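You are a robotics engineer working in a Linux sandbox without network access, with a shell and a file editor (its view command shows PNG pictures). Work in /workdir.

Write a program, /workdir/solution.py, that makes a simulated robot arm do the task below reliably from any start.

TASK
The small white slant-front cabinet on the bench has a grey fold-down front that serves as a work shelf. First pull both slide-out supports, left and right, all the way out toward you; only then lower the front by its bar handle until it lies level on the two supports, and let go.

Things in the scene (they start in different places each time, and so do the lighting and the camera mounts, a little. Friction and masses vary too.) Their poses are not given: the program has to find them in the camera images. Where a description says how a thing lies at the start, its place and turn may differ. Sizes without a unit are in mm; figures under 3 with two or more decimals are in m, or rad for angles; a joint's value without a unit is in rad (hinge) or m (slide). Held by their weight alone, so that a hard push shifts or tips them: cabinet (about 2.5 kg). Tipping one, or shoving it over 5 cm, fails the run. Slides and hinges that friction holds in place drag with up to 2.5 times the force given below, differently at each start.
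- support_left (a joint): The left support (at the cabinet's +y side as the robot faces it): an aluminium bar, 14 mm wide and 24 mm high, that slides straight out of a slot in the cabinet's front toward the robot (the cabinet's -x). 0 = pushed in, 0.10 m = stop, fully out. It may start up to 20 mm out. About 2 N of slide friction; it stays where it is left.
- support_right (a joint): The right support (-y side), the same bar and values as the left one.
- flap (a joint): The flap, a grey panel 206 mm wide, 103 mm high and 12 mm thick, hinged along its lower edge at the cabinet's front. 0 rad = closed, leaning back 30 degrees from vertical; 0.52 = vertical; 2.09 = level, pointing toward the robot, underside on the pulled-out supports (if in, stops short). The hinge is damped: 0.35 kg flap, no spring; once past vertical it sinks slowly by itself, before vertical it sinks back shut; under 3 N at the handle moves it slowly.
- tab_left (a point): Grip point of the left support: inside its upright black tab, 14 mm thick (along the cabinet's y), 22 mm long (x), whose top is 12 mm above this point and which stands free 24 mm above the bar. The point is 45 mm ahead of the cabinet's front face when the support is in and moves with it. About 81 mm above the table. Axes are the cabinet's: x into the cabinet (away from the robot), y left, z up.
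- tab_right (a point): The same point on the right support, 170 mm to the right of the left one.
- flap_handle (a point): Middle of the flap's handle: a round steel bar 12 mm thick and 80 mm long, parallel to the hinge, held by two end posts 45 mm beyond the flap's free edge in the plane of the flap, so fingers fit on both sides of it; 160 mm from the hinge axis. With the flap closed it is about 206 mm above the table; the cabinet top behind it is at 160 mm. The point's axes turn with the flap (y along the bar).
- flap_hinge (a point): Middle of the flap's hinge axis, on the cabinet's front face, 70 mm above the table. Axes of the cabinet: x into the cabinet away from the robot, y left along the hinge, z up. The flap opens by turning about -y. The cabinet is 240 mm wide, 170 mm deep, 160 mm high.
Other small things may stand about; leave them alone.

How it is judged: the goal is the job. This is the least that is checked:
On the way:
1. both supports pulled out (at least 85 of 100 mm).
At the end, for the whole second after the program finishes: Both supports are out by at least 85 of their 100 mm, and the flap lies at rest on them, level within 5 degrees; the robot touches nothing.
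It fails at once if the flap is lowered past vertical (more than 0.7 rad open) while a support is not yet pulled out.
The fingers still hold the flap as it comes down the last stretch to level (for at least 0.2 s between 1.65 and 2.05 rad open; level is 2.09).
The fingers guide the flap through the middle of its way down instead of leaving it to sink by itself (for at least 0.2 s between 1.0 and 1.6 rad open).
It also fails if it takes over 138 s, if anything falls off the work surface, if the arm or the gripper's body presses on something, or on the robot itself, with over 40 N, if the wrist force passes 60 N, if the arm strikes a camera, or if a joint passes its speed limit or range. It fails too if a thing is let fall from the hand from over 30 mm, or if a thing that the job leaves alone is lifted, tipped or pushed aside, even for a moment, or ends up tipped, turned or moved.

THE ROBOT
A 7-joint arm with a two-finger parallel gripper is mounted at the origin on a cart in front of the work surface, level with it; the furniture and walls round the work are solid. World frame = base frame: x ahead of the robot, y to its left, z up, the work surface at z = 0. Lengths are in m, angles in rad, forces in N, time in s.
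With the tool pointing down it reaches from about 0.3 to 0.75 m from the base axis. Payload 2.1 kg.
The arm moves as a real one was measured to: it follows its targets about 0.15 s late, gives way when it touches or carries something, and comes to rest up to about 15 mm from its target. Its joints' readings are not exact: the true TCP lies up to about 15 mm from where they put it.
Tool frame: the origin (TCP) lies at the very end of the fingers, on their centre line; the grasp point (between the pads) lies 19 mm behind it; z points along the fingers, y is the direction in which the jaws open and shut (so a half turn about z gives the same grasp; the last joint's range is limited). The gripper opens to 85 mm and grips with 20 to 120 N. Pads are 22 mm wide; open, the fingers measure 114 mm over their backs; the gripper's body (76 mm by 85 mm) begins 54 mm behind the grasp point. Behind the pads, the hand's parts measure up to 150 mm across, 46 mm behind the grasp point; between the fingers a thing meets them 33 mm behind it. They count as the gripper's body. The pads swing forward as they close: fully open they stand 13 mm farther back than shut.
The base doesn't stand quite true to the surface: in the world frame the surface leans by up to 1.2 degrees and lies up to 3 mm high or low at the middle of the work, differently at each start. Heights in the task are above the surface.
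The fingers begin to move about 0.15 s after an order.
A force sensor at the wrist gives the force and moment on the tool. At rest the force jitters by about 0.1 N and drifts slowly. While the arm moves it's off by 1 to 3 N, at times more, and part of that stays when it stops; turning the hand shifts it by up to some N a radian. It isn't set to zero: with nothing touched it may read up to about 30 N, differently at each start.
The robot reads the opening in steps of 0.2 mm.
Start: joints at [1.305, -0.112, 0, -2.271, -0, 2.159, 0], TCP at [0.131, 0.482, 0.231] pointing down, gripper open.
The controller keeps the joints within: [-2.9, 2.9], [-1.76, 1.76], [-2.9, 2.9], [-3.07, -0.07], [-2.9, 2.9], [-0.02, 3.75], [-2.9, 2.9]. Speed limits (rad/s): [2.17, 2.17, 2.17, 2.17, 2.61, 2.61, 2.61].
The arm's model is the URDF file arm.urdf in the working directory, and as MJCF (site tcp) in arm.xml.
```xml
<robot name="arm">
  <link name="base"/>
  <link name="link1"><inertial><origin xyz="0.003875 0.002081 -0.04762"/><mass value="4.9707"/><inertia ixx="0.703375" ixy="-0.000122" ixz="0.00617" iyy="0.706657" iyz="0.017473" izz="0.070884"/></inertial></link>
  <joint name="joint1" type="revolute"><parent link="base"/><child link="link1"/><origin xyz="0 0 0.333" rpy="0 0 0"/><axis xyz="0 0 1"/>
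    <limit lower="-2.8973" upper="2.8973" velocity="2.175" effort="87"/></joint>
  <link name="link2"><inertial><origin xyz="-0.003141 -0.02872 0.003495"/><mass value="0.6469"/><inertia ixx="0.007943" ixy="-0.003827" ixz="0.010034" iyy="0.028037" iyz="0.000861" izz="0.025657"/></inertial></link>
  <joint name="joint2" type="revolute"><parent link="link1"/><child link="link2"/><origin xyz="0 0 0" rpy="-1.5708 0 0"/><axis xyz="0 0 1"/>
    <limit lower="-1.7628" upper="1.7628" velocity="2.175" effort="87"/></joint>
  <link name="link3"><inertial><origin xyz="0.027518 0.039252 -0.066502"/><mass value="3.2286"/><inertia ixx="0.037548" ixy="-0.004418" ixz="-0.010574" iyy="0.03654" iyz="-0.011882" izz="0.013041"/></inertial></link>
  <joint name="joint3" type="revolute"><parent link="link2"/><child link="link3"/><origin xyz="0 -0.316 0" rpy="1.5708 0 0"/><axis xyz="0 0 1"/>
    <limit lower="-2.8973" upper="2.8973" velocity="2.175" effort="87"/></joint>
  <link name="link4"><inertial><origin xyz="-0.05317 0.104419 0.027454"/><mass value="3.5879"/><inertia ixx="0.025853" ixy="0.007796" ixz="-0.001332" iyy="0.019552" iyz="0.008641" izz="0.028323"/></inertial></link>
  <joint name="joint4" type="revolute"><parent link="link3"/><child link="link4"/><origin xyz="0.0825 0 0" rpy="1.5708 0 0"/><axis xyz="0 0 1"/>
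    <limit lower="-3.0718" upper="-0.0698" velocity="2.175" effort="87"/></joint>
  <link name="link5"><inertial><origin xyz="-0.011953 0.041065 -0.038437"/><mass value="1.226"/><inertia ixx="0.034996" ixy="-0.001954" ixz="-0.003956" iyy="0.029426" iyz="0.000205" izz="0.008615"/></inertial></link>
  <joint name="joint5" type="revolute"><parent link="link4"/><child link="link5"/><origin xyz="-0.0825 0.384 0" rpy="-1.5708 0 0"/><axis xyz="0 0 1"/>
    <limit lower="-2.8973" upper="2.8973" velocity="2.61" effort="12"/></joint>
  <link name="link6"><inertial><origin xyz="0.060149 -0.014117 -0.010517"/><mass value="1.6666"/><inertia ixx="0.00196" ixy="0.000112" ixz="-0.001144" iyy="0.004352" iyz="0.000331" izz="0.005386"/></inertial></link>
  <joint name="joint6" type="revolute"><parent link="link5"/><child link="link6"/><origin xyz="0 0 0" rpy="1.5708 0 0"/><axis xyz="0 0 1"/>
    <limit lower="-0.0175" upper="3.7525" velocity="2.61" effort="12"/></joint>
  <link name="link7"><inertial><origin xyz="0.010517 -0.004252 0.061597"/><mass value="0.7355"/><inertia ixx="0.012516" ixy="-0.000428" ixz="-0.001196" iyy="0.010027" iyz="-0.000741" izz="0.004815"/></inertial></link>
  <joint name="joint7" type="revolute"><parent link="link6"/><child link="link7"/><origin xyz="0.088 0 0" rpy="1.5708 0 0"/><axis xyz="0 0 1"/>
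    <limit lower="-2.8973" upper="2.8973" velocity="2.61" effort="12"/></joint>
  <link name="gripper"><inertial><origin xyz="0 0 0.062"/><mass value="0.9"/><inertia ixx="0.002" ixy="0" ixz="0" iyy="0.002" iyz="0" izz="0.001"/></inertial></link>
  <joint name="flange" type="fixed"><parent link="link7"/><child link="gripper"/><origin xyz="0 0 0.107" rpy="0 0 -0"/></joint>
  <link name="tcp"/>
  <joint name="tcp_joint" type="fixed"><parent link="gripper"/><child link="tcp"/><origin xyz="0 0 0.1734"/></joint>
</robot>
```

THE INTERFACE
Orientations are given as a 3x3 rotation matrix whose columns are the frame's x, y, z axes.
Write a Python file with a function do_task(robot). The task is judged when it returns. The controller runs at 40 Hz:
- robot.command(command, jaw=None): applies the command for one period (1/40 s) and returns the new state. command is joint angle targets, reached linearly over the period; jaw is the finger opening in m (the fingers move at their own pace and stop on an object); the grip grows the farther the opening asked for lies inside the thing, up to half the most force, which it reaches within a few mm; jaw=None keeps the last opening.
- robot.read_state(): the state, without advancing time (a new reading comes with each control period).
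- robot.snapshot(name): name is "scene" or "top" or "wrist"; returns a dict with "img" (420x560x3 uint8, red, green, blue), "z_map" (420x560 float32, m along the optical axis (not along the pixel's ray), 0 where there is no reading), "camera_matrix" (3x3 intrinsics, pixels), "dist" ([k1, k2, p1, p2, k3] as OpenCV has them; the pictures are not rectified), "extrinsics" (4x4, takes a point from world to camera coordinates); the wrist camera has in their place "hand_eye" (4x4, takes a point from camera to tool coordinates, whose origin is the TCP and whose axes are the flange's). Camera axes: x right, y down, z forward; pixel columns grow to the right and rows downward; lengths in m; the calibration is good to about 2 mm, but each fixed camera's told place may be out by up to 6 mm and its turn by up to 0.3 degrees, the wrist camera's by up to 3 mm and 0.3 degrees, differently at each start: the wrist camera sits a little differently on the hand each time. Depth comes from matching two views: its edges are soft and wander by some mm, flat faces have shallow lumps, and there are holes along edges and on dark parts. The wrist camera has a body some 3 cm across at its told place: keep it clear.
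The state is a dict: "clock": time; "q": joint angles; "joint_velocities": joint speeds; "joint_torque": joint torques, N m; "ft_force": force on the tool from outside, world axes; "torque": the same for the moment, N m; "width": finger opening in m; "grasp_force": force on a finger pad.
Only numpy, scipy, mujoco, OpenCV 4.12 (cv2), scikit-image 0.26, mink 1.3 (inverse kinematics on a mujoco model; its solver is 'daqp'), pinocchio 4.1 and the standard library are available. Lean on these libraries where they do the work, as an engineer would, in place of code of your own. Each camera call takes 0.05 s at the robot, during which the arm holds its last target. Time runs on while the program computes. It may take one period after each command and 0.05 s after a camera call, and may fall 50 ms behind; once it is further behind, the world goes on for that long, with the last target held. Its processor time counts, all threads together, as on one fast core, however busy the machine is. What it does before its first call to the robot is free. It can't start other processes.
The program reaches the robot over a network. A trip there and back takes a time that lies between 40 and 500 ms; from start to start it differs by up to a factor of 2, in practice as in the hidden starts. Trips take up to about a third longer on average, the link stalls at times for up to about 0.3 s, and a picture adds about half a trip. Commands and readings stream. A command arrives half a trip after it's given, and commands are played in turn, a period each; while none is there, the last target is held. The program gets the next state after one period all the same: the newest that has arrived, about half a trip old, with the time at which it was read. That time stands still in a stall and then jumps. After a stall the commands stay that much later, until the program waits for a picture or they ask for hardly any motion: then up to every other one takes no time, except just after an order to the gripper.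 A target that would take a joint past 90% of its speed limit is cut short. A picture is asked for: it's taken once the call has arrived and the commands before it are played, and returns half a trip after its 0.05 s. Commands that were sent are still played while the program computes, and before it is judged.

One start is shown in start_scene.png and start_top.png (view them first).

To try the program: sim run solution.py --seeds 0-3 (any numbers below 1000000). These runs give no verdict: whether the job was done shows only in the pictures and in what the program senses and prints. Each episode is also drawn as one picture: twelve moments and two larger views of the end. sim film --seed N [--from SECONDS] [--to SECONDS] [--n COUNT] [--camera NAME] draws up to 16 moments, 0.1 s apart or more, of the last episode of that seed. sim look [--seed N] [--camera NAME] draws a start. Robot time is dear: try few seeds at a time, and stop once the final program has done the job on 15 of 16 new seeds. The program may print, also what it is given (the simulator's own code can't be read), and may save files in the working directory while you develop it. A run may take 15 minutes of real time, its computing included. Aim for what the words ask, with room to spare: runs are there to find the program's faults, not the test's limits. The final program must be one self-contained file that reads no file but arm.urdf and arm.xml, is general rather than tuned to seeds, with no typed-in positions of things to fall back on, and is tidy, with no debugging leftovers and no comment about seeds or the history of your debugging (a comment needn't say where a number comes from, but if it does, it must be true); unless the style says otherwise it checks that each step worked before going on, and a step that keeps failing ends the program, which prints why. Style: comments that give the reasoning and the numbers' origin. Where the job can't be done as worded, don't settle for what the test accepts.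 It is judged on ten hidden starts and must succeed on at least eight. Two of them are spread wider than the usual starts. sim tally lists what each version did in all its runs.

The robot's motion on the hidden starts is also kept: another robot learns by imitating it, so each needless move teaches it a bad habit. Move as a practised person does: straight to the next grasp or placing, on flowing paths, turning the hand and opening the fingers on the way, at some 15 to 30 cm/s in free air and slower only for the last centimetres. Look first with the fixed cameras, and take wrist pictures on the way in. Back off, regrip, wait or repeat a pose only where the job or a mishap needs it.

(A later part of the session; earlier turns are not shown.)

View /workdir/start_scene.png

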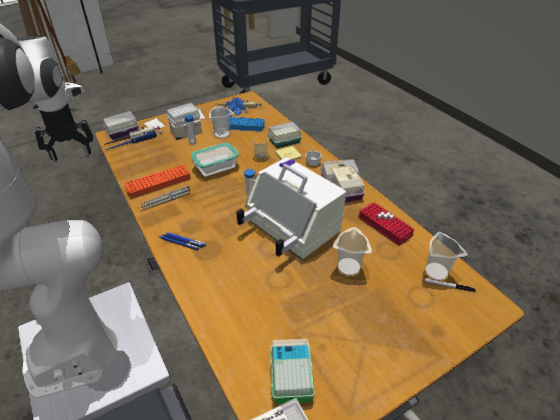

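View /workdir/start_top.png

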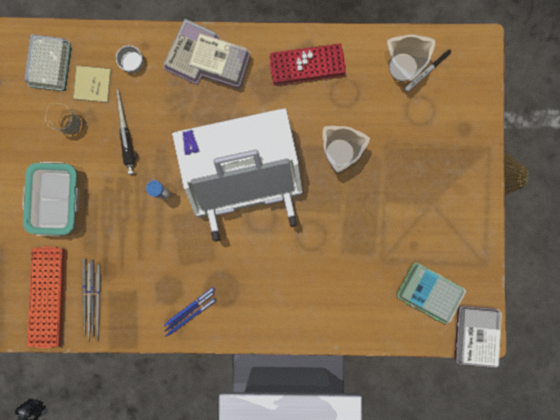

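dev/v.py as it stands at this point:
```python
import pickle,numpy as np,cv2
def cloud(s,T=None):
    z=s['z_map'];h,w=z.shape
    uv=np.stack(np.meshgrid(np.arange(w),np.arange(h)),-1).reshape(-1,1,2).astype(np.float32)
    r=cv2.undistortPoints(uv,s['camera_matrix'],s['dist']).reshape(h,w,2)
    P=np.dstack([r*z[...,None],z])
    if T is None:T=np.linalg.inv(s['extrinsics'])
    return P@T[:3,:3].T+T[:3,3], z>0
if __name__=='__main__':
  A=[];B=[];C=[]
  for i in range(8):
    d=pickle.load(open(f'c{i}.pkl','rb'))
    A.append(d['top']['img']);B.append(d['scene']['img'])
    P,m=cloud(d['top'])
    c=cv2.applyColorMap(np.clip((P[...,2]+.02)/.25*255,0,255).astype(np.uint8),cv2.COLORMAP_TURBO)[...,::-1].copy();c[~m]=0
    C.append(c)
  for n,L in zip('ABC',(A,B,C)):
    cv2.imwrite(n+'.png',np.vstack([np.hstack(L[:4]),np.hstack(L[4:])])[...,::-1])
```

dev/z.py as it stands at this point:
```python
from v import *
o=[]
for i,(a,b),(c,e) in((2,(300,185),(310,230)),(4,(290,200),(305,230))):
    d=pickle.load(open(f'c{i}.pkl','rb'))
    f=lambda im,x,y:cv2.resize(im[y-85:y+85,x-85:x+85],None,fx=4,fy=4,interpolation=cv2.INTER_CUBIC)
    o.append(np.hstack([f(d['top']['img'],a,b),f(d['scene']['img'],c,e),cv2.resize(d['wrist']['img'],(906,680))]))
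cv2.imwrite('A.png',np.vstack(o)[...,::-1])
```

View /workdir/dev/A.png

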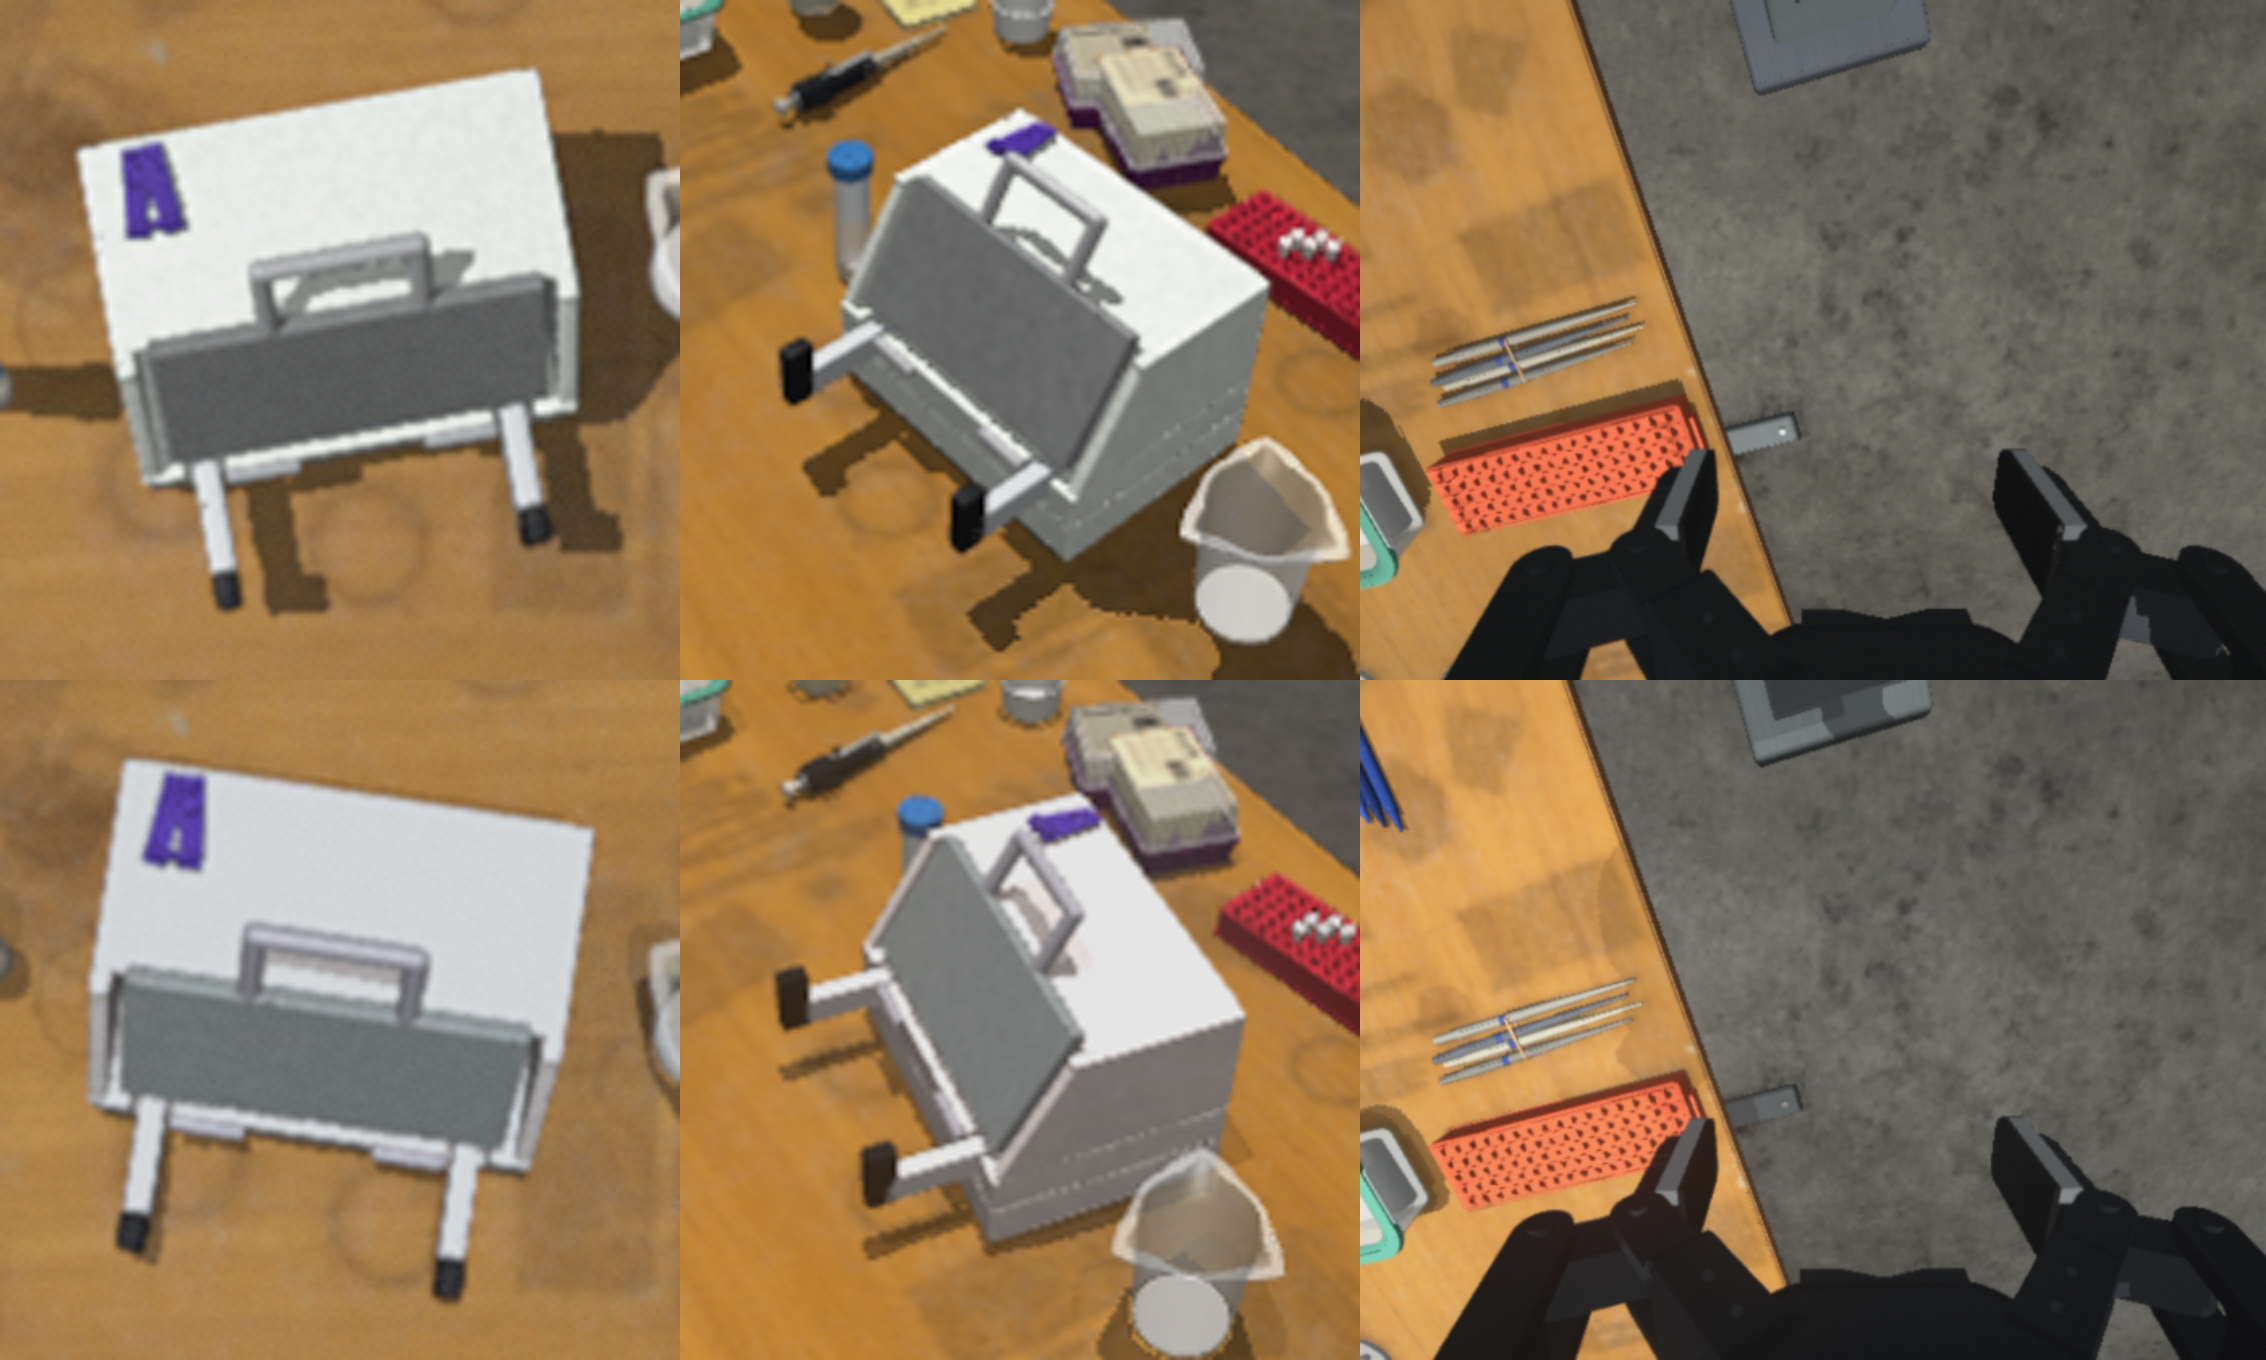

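```bash
cd /workdir; cat > hover.py <<'E'
import numpy as np, cv2, mujoco, mink, pickle
from scipy.spatial.transform import Rotation as Rot, Slerp
from scipy import ndimage
def cloud(s,T):
    z=s['z_map'];h,w=z.shape
    uv=np.stack(np.meshgrid(np.arange(w),np.arange(h)),-1).reshape(-1,1,2).astype(np.float32)
    r=cv2.undistortPoints(uv,s['camera_matrix'],s['dist']).reshape(h,w,2)
    P=np.dstack([r*z[...,None],z])
    return P@T[:3,:3].T+T[:3,3], z>0
def coarse(s):
    P,m=cloud(s,np.linalg.inv(s['extrinsics']))
    p=P[m&(abs(P[...,2])<.03)][::20]; A=np.c_[p[:,:2],np.ones(len(p))]; k=np.ones(len(p),bool)
    for t in(.01,.006,.004,.004):
        c=np.linalg.lstsq(A[k],p[k,2],rcond=None)[0];k=abs(A@c-p[:,2])<t
    H=P[...,2]-P[...,:2]@c[:2]-c[2]
    L,n=ndimage.label(m&(H>.1)&(H<.23)); b=L==np.argmax(np.bincount(L.ravel())[1:])+1
    top=P[b&(abs(H-.16)<.012)][:,:2]; sl=P[b&(H<.14)][:,:2]
    ce,(w,h),a=cv2.minAreaRect(top.astype(np.float32)); a=np.radians(a)+(np.pi/2 if w>h else 0)
    x=np.array([np.cos(a),np.sin(a)])
    if x@(np.median(sl,0)-ce)>0:x=-x
    o=np.array(ce)-x*.108
    z=np.r_[-c[:2],1];z/=np.linalg.norm(z);y=np.cross(z,np.r_[x,0]);y/=np.linalg.norm(y)
    T=np.eye(4);T[:3,:3]=np.c_[np.cross(y,z),y,z];T[:3,3]=np.r_[o,o@c[:2]+c[2]]
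    print(T[:3,3].round(3),np.degrees(np.arctan2(x[1],x[0])),w,h,c)
    return T
def do_task(robot):
    m=mujoco.MjModel.from_xml_path('arm.xml');cf=mink.Configuration(m)
    ft=mink.FrameTask('tcp','site',1.,.5,lm_damping=1e-3);pt=mink.PostureTask(m,np.array([0,0,.01,0,0,0,0]));pt.set_target(np.zeros(7))
    s=robot.read_state();cf.update(s['q']);D={'log':[],'w':[]}
    D['top']=robot.snapshot('top');C=coarse(D['top']);D['C']=C
    def go(p,yaw,T,jaw,hold=40):
        X=cf.get_transform_frame_to_world('tcp','site').as_matrix()
        R=C[:3,:3]@Rot.from_euler('z',yaw).as_matrix()@np.diag([1,-1,-1.]);p=C[:3,:3]@p+C[:3,3]
        sl=Slerp([0,1],Rot.from_matrix([X[:3,:3],R]));n=int(T*40)
        for i in range(1,n+hold+1):
            u=min(i/n,1);u=u**3*(10-15*u+6*u*u);u=min(u,1)
            ft.set_target(mink.SE3.from_rotation_and_translation(mink.SO3.from_matrix(sl(u).as_matrix()),X[:3,3]*(1-u)+p*u))
            for _ in range(3):cf.integrate_inplace(mink.solve_ik(cf,[ft,pt],1.,'daqp',1e-6),1.)
            s=robot.command(cf.q.copy(),jaw);D['log'].append((cf.q.copy(),s))
        w=robot.snapshot('wrist');D['w'].append((w,robot.read_state()))
    go(np.array([-.06,.085,.19]),0,3,.05)
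    go(np.array([-.055,.085,.14]),0,1,.05)
    go(np.array([-.145,.085,.14]),0,1.2,.014)
    go(np.array([-.055,-.085,.14]),0,1.5,.05)
    go(np.array([-.03,-.0,.26]),.8,1.3,.04,0)
    go(np.array([.07,0,.26]),1.57,1.2,.04)
    D['scene']=robot.snapshot('scene')
    pickle.dump(D,open('dev/h_%d.pkl'%(abs(C[1,3])*1000),'wb'))
E
cd dev; python -c "
import sys;sys.path.insert(0,'..')
from hover import *
for i in range(8):coarse(pickle.load(open(f'c{i}.pkl','rb'))['top'])
"; cd ..; sim run hover.py --seeds 0-2; ls dev pics
```

```text
[ 0.51  -0.137  0.009] -13.976623535156271 0.23344077169895172 0.12910042703151703 [-0.00117655  0.01165048  0.01159322]
[ 0.625  0.032 -0.004] -10.723762512207026 0.2371618151664734 0.12858714163303375 [-0.01824472  0.00312907  0.00745532]
[ 0.559 -0.039  0.007] 7.7033820152282715 0.1306428760290146 0.2348606437444687 [0.00534611 0.01696521 0.00448271]
[ 0.533  0.038 -0.002] 16.431550979614258 0.12828761339187622 0.2368813455104828 [ 0.01765111  0.00218518 -0.01140581]
[ 0.548 -0.001 -0.004] -9.220275878906275 0.23468449711799622 0.13011695444583893 [-0.01407745 -0.0016554   0.00412894]
[ 0.517  0.106 -0.003] -20.818313598632812 0.23361735045909882 0.12601277232170105 [-0.00153951  0.01794557 -0.00448746]
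[0.614 0.032 0.   ] 4.530644416809082 0.1320319026708603 0.2380703240633011 [-0.01243097  0.00128044  0.00788272]
[ 0.554 -0.004 -0.003] -8.952415466308594 0.2352115958929062 0.13056986033916473 [ 0.01347844  0.01862773 -0.01026132]
seed 0: ran (20.27 s)
  peaks (forces smoothed over 0.04 s; joint_speed as a share of its limit): {'wrist_N': 1.18, 'joint_speed': 0.48}
  printed:
    [ 0.512 -0.138  0.01 ] -13.896591186523441 0.23585212230682373 0.12810973823070526 [-0.00205383  0.01174069  0.01226482]
seed 1: ran (19.17 s)
  peaks (forces smoothed over 0.04 s; joint_speed as a share of its limit): {'wrist_N': 1.14, 'joint_speed': 0.46}
  printed:
    [ 0.626  0.03  -0.004] -10.270065307617202 0.23565100133419037 0.12774793803691864 [-0.01771042  0.00332862  0.00723242]
seed 2: ran (19.57 s)
  peaks (forces smoothed over 0.04 s; joint_speed as a share of its limit): {'wrist_N': 1.21, 'joint_speed': 0.41}
  printed:
    [ 0.558 -0.039  0.007] 7.48699951171875 0.13156555593013763 0.23393429815769196 [0.00567265 0.01648877 0.0041865 ]
seed 0 drawn, picture: /workdir/pics/film_11_0.png
seed 1 drawn, picture: /workdir/pics/film_11_1.png
seed 2 drawn, picture: /workdir/pics/film_11_2.png
3 run
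dev:
A.png
B.png
C.png
c0.pkl
c1.pkl
c2.pkl
c3.pkl
c4.pkl
c5.pkl
c6.pkl
c7.pkl
h_137.pkl
h_29.pkl
h_38.pkl
v.py
z.py

pics:
film_11_0.png
film_11_1.png
film_11_2.png
```

```bash
cd /workdir/dev; mv h_137.pkl h0.pkl; mv h_29.pkl h1.pkl; mv h_38.pkl h2.pkl; cat >> v.py <<'E'
import mujoco
M=mujoco.MjModel.from_xml_path('/workdir/arm.xml');DD=mujoco.MjData(M)
def fk(q):
    DD.qpos[:]=q;mujoco.mj_kinematics(M,DD);T=np.eye(4);T[:3,3]=DD.site_xpos[0];T[:3,:3]=DD.site_xmat[0].reshape(3,3);return T
np.set_printoptions(precision=1,suppress=True,linewidth=200)
E
cat > z.py <<'E'
from v import *
D=pickle.load(open('h0.pkl','rb'))
r=[];r2=[]
for w,s in D['w']:
    r.append(w['img']);P,m=cloud(w,np.linalg.inv(D['C'])@fk(s['q'])@w['hand_eye'])
    c=cv2.applyColorMap(np.clip((P[...,2]+.02)/.25*255,0,255).astype(np.uint8),cv2.COLORMAP_TURBO)[...,::-1].copy();c[~m]=0;r2.append(c)
k=[0,1,4]
cv2.imwrite('A.png',np.vstack([np.hstack([r[i] for i in k]),np.hstack([r2[i] for i in k]),np.hstack([r[2],r[3],D['scene']['img']])])[...,::-1])
for i,(c,s) in enumerate(D['log']):
    if i%8==0:print(i,'%.3f'%s['clock'],fk(c)[:3,3]*1e3,(fk(s['q'])-fk(c))[:3,3]*1e3,(s['q']-c)*1e3,s['ft_force'],'%.1f'%(s['width']*1e3))
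E
python z.py
```

View /workdir/dev/A.png

```text
0 0.425 [131.3 482.3 229.4] [-0.  0.  0.] [ 0.  0.  0.  0. -0.  0. -0.] [  4.3   8.5 -14.3] 85.3
8 0.583 [132.6 480.3 229.3] [-1.3  2.   0.1] [ 3.6  4.5  0.   5.3 -0.1 -0.9 -2.2] [  4.3   8.6 -14.5] 85.3
16 0.783 [139.1 470.4 228.8] [-7.8 11.9  0.7] [ 21.8  26.8   0.   31.8  -0.3  -5.2 -13.2] [  4.3   8.6 -14.3] 85.3
24 1.025 [153.4 448.4 227.6] [-22.2  33.7   0.9] [ 64.2  76.4   0.   87.1  -0.9 -13.1 -35.1] [  4.9   8.8 -14.6] 72.0
32 1.200 [176.4 413.2 225.6] [-44.6  68.3   2.1] [137.8 149.4  -0.7 166.5  -1.9 -21.4 -64.1] [  4.2   9.3 -14.3] 50.2
40 1.433 [207.5 365.5 223.1] [-63.4 104.5  -0.3] [225.  229.2  -5.1 238.2  -3.1 -25.9 -90.2] [  4.5   8.5 -15. ] 50.0
48 1.583 [245.1 308.  219.9] [-86.4 143.7   1.1] [344.3 282.   -8.3 283.4  -4.7 -25.6 -94.3] [  4.3  10.1 -14.1] 50.0
56 1.758 [286.7 244.3 216.4] [-106.1  174.9    3.7] [472.5 273.6 -11.9 269.9  -6.5 -26.1 -69. ] [  4.6   9.6 -15.3] 50.0
64 2.025 [329.4 178.8 212.9] [-104.5  171.2    4.6] [522.8 158.5 -19.3 158.8  -8.3 -35.7 -29. ] [  7.3   8.5 -15.1] 50.0
72 2.242 [370.2 116.3 209.5] [-103.2  165.6    5.4] [532.4  20.3 -24.8  40.4 -10.2 -53.8 -15.8] [  8.1   6.3 -14.2] 50.0
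80 2.400 [406.4  60.9 206.5] [-108.1  167.7    7. ] [ 530.2 -101.8  -26.5  -61.7  -11.8  -71.3  -21.9] [  8.4   5.9 -15.7] 50.0
88 2.583 [435.6  16.2 204. ] [-100.8  151.5    8.1] [ 452.5 -195.1  -26.9 -148.1  -13.1  -68.3  -41. ] [  8.6   5.  -14.3] 50.0
96 2.775 [456.4 -15.8 202.3] [-88.  122.3   7.5] [ 341.7 -242.   -26.9 -205.7  -14.   -38.6  -62.8] [ 10.9   4.4 -16.7] 50.0
104 3.017 [468.6 -34.5 201.3] [-60.4  76.1   6.6] [ 202.4 -199.2  -26.9 -182.   -14.5   -8.5  -78.7] [  9.1  -0.  -12.4] 50.0
112 3.175 [473.5 -42.  200.9] [-42.9  49.7   4.2] [ 134.8 -144.6  -26.9 -139.5  -14.7    0.6  -81.9] [  9.9   1.4 -15.3] 50.0
120 3.417 [474.1 -42.9 200.8] [-19.3  15.9   0.1] [ 60.6 -59.2 -26.7 -63.3 -14.7   2.6 -53.8] [  9.1   0.7 -13.7] 50.0
128 3.642 [474.1 -42.9 200.8] [-8.6  3.5 -2.1] [ 33.2 -20.  -23.6 -26.8 -14.7   2.6 -31.6] [  9.5   1.1 -15.3] 50.0
136 3.775 [474.1 -42.9 200.8] [-5.5 -0.1 -1.9] [ 24.8 -11.1 -22.1 -16.8 -14.7   2.6 -23.1] [ 10.1   0.7 -14.1] 50.0
144 4.017 [474.1 -42.9 200.8] [-3.9 -2.2 -2. ] [ 19.5  -5.7 -21.  -11.3 -14.5   2.6 -18.1] [  9.6   1.2 -14.4] 50.0
152 4.208 [474.1 -42.9 200.8] [-3.9 -1.6 -2. ] [ 19.5  -5.7 -19.7 -11.3 -14.5   2.6 -16.3] [  9.8   1.1 -14.4] 50.0
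160 5.058 [474.1 -42.9 200.8] [-3.9 -1.7 -2. ] [ 19.5  -5.7 -19.7 -11.3 -14.5   2.6 -16.3] [  9.8   1.1 -14.5] 50.0
168 5.258 [474.5 -43.  196.9] [-4.2 -1.6  1.9] [ 19.5 -12.6 -19.7  -7.7 -14.7  -7.9 -16.1] [  9.9   1.1 -14.4] 50.0
176 5.383 [475.8 -43.2 182.7] [-5.6 -1.4 16. ] [ 19.4 -38.4 -19.7   4.1 -15.1 -45.5 -15.4] [ 10.    1.1 -14.3] 50.0
184 5.608 [477.6 -43.4 164.5] [-7.3 -1.2 34.2] [ 19.4 -73.8 -19.7  16.8 -15.8 -93.6 -14.4] [  9.8   1.2 -14.2] 50.0
192 5.858 [478.7 -43.5 152.8] [-9.  -1.  41.4] [  19.3  -87.9  -19.7   23.6  -16.2 -121.7  -13.8] [  9.7   0.7 -13.9] 50.0
200 5.975 [478.9 -43.6 150.8] [-7.8 -1.1 36.3] [  19.3  -74.6  -19.7   24.6  -16.1 -113.2  -13.6] [ 10.2   0.5 -13.5] 50.0
208 6.283 [478.9 -43.6 150.8] [-4.6 -1.5  8.2] [ 19.3 -14.9 -19.7  12.1 -15.2 -46.5 -13.6] [  8.9   0.8 -14.7] 50.0
216 6.408 [478.9 -43.6 150.8] [-3.4 -1.7  0.6] [ 19.2   2.6 -19.7  10.4 -15.  -28.1 -13.6] [  9.8   1.  -15. ] 50.0
224 6.675 [478.9 -43.6 150.8] [-2.3 -1.8 -2. ] [ 19.2   9.5 -19.7  10.4 -14.6 -19.7 -13.6] [  9.9   1.  -14.3] 50.0
232 6.833 [478.9 -43.6 150.8] [-2.2 -1.8 -2. ] [ 19.2   9.5 -19.7  10.4 -14.6 -19.5 -13.6] [  9.7   1.1 -14.3] 50.0
240 7.675 [478.9 -43.5 150.8] [-2.2 -1.8 -2. ] [ 19.2   9.5 -19.7  10.4 -14.6 -19.5 -13.6] [  9.8   1.  -14.4] 50.0
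248 7.892 [474.6 -42.5 150.8] [ 2.  -2.9 -2. ] [ 17.8  21.4 -19.7  24.7 -14.6 -21.9 -14.9] [  9.9   1.  -14.4] 50.0
256 8.033 [457.8 -38.3 150.9] [18.9 -7.1 -2.1] [ 12.2  69.1 -19.7  80.6 -14.8 -30.2 -20.4] [  9.7   0.9 -14.4] 50.0
264 8.308 [431.8 -31.9 151. ] [ 44.9 -13.5  -2.2] [  2.6 144.7 -19.7 164.7 -15.  -38.8 -29.6] [  9.9   0.9 -14.3] 35.5
272 8.483 [407.2 -25.8 151.1] [ 65.3 -18.3  -5. ] [ -7.5 216.9 -18.2 232.6 -14.2 -41.6 -39.6] [ 10.3   0.6 -13.9] 14.0
280 8.700 [393.7 -22.5 151.2] [ 58.6 -16.8  -8.2] [-13.6 217.5 -12.1 217.2 -13.7 -38.5 -40.4] [ 10.3  -0.  -14.4] 14.0
288 8.892 [391.5 -21.9 151.2] [ 35.2 -12.   -6.7] [-14.2 149.8  -5.2 143.6 -13.7 -34.6 -33.6] [  9.5   0.  -14.7] 14.0
296 9.100 [391.5 -21.9 151.2] [11.2 -6.6 -4.9] [ -7.   72.6  -4.   66.  -13.7 -30.9 -24.8] [  8.8   0.8 -14.7] 14.0
304 9.250 [391.5 -21.9 151.2] [ 2.4 -4.6 -3.5] [ -3.7  37.7  -4.   33.8 -13.7 -26.9 -21.2] [  9.6   1.  -14.3] 14.0
312 9.450 [391.5 -21.9 151.2] [-1.1 -4.2 -2.8] [ -3.2  21.7  -4.   19.1 -13.7 -23.5 -20.1] [  9.7   1.  -14.5] 14.0
320 9.692 [391.5 -21.9 151.2] [-0.9 -4.2 -2.7] [ -3.2  21.5  -4.   18.7 -13.7 -22.1 -20. ] [ 10.    1.  -14.6] 14.0
328 10.500 [391.5 -21.9 151.2] [-0.9 -4.2 -2.7] [ -3.1  21.5  -4.   18.7 -13.7 -22.1 -20. ] [  9.9   0.9 -14.5] 14.0
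336 10.725 [392.7 -26.9 151.2] [-2.1  0.8 -2.7] [  9.2  16.3  -4.   13.9 -13.6 -22.3  -7.6] [  9.8   0.8 -14.6] 14.0
344 10.908 [398.1 -48.4 150.9] [-7.5 22.3 -2.4] [ 61.6  -7.7  -4.   -8.7 -13.4 -23.1  44.6] [ 10.1   0.9 -14.5] 14.0
352 11.092 [407.6 -86.6 150.4] [-17.   60.5  -1.9] [149.7 -57.3  -4.  -57.4 -12.9 -22.7 132.3] [  9.9   0.8 -14.5] 24.9
360 11.250 [ 419.1 -132.6  149.9] [-27.9 105.9  -1.2] [ 244.8 -126.1   -4.  -129.4  -12.1  -16.5  228.3] [  9.9   1.9 -14.4] 48.3
368 11.500 [ 429.4 -173.9  149.4] [-35.6 122.3   1. ] [ 262.9 -191.8   -6.5 -201.2  -11.3    3.6  273.9] [  9.5   1.3 -16.8] 50.0
376 11.708 [ 435.9 -200.   149. ] [-33.6 104.6   4.4] [ 210.3 -200.5  -11.8 -211.4  -10.7   15.5  223.3] [  9.3   0.  -13.5] 50.0
384 11.917 [ 438.  -208.3  148.9] [-24.   66.7   3.6] [ 128.8 -143.1  -12.7 -156.2  -10.5   18.9  142. ] [ 11.1   0.2 -13.4] 50.0
392 12.108 [ 438.  -208.6  148.9] [-13.1  28.5   1.4] [ 58.6 -72.1 -12.7 -83.7 -10.5  18.9  71.8] [ 10.2  -0.3 -14.4] 50.0
400 12.317 [ 438.  -208.6  148.9] [-4.5  4.2 -1.6] [ 19.3 -17.9 -12.7 -28.9 -10.5  18.9  31.2] [ 10.2   0.2 -14.6] 50.0
408 12.525 [ 438.  -208.6  148.9] [-1.1 -0.7 -3. ] [ 13.2  -0.8 -12.7 -12.2 -10.5  18.9  23.2] [ 10.1   0.9 -14.4] 50.0
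416 12.700 [ 438.  -208.6  148.9] [-1.  -0.7 -3. ] [ 13.2  -0.7 -12.7 -12.  -10.5  18.9  22.9] [ 10.    0.8 -14.3] 50.0
424 12.892 [ 438.  -208.6  148.9] [-1.  -0.7 -3. ] [ 13.2  -0.7 -12.7 -12.  -10.5  18.9  22.9] [  9.9   0.8 -14.2] 50.0
432 13.667 [ 438.4 -208.   149.9] [-1.4 -1.3 -3.9] [ 11.8   0.9 -12.7 -13.  -10.5  21.4  27.6] [ 10.    0.9 -14.3] 50.0
440 13.867 [ 442.7 -200.8  161.4] [ -5.7  -8.5 -15.5] [ -5.2  19.3 -12.7 -25.7 -10.2  52.5  86.8] [  9.9   0.8 -14.2] 50.0
448 14.083 [ 452.6 -184.2  188.1] [-15.6 -25.1 -42.1] [-44.2  56.  -12.7 -60.7  -9.7 123.8 222.6] [  9.8   0.8 -14.2] 46.5
456 14.292 [ 465.3 -163.   222.3] [-23.6 -45.4 -73.1] [ -93.2   90.8   -7.  -109.6   -9.2  214.4  371.6] [  9.7   0.8 -14.4] 40.1
464 14.492 [ 476.3 -144.6  251.8] [-22.6 -52.7 -85.2] [-112.2   93.6    0.6 -136.8   -8.9  248.8  434.7] [  9.7   1.8 -14.7] 40.1
472 14.650 [ 482.1 -135.   267.3] [-20.9 -49.5 -79.6] [-105.8   69.1    2.3 -146.2   -8.7  236.3  433.9] [  9.1   1.6 -14.1] 40.1
480 15.475 [ 483.  -133.5  269.7] [ 3.3 -2.7 -4.5] [ -3.3   0.9   3.7 -15.4  -8.7  35.7  24.5] [  8.6   5.8 -14.4] 40.1
488 15.667 [ 487.7 -134.6  269.7] [-1.5 -1.5 -4.5] [ -3.6 -13.6   3.7 -31.4  -8.7  36.9  58.5] [  8.8   5.7 -14.4] 40.1
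496 15.883 [ 506.4 -139.3  269.6] [-20.2   3.1  -4.4] [ -4.8 -71.    3.7 -96.1  -8.6  44.3 205.3] [  8.8   5.8 -14.3] 40.1
504 16.075 [ 535.3 -146.4  269.5] [-49.1  10.3  -4.2] [  -6.4 -159.1    3.7 -201.1   -8.6   61.   429.2] [  8.7   5.8 -14.1] 40.1
512 16.183 [ 562.6 -153.2  269.3] [-75.6  16.8  -3.4] [  -7.8 -242.5    3.7 -304.8   -8.4   82.9  626.5] [  8.1   5.9 -14. ] 40.1
520 16.400 [ 577.7 -156.9  269.3] [-77.3  16.8  -0. ] [  -8.3 -258.4    3.7 -325.6   -8.4   97.5  625. ] [  6.    5.9 -13.3] 40.1
528 16.658 [ 580.  -157.5  269.2] [-44.8   8.5  -1.3] [  -7.  -163.8    3.7 -221.5   -8.4   95.3  392.1] [  6.2   8.  -13.5] 40.1
536 16.867 [ 580.  -157.5  269.2] [-16.2   1.3  -3.1] [  -5.7  -72.     3.7 -110.5   -8.3   72.1  177.7] [  6.4   7.8 -13.9] 40.1
544 17.067 [ 580.  -157.5  269.2] [-1.  -2.4 -4.8] [ -4.9 -17.3   3.7 -41.6  -8.3  49.2  56.8] [  5.1   7.6 -14.1] 40.1
552 17.292 [ 580.  -157.5  269.2] [ 1.4 -2.6 -4.4] [ -4.2  -5.8   3.7 -23.7  -8.4  37.   24. ] [  4.3   8.5 -14.1] 40.1
560 17.492 [ 580.  -157.5  269.2] [ 1.3 -2.5 -4.2] [ -4.   -5.8   3.7 -22.9  -8.4  35.3  20.5] [  4.3   8.5 -14.2] 40.1
```

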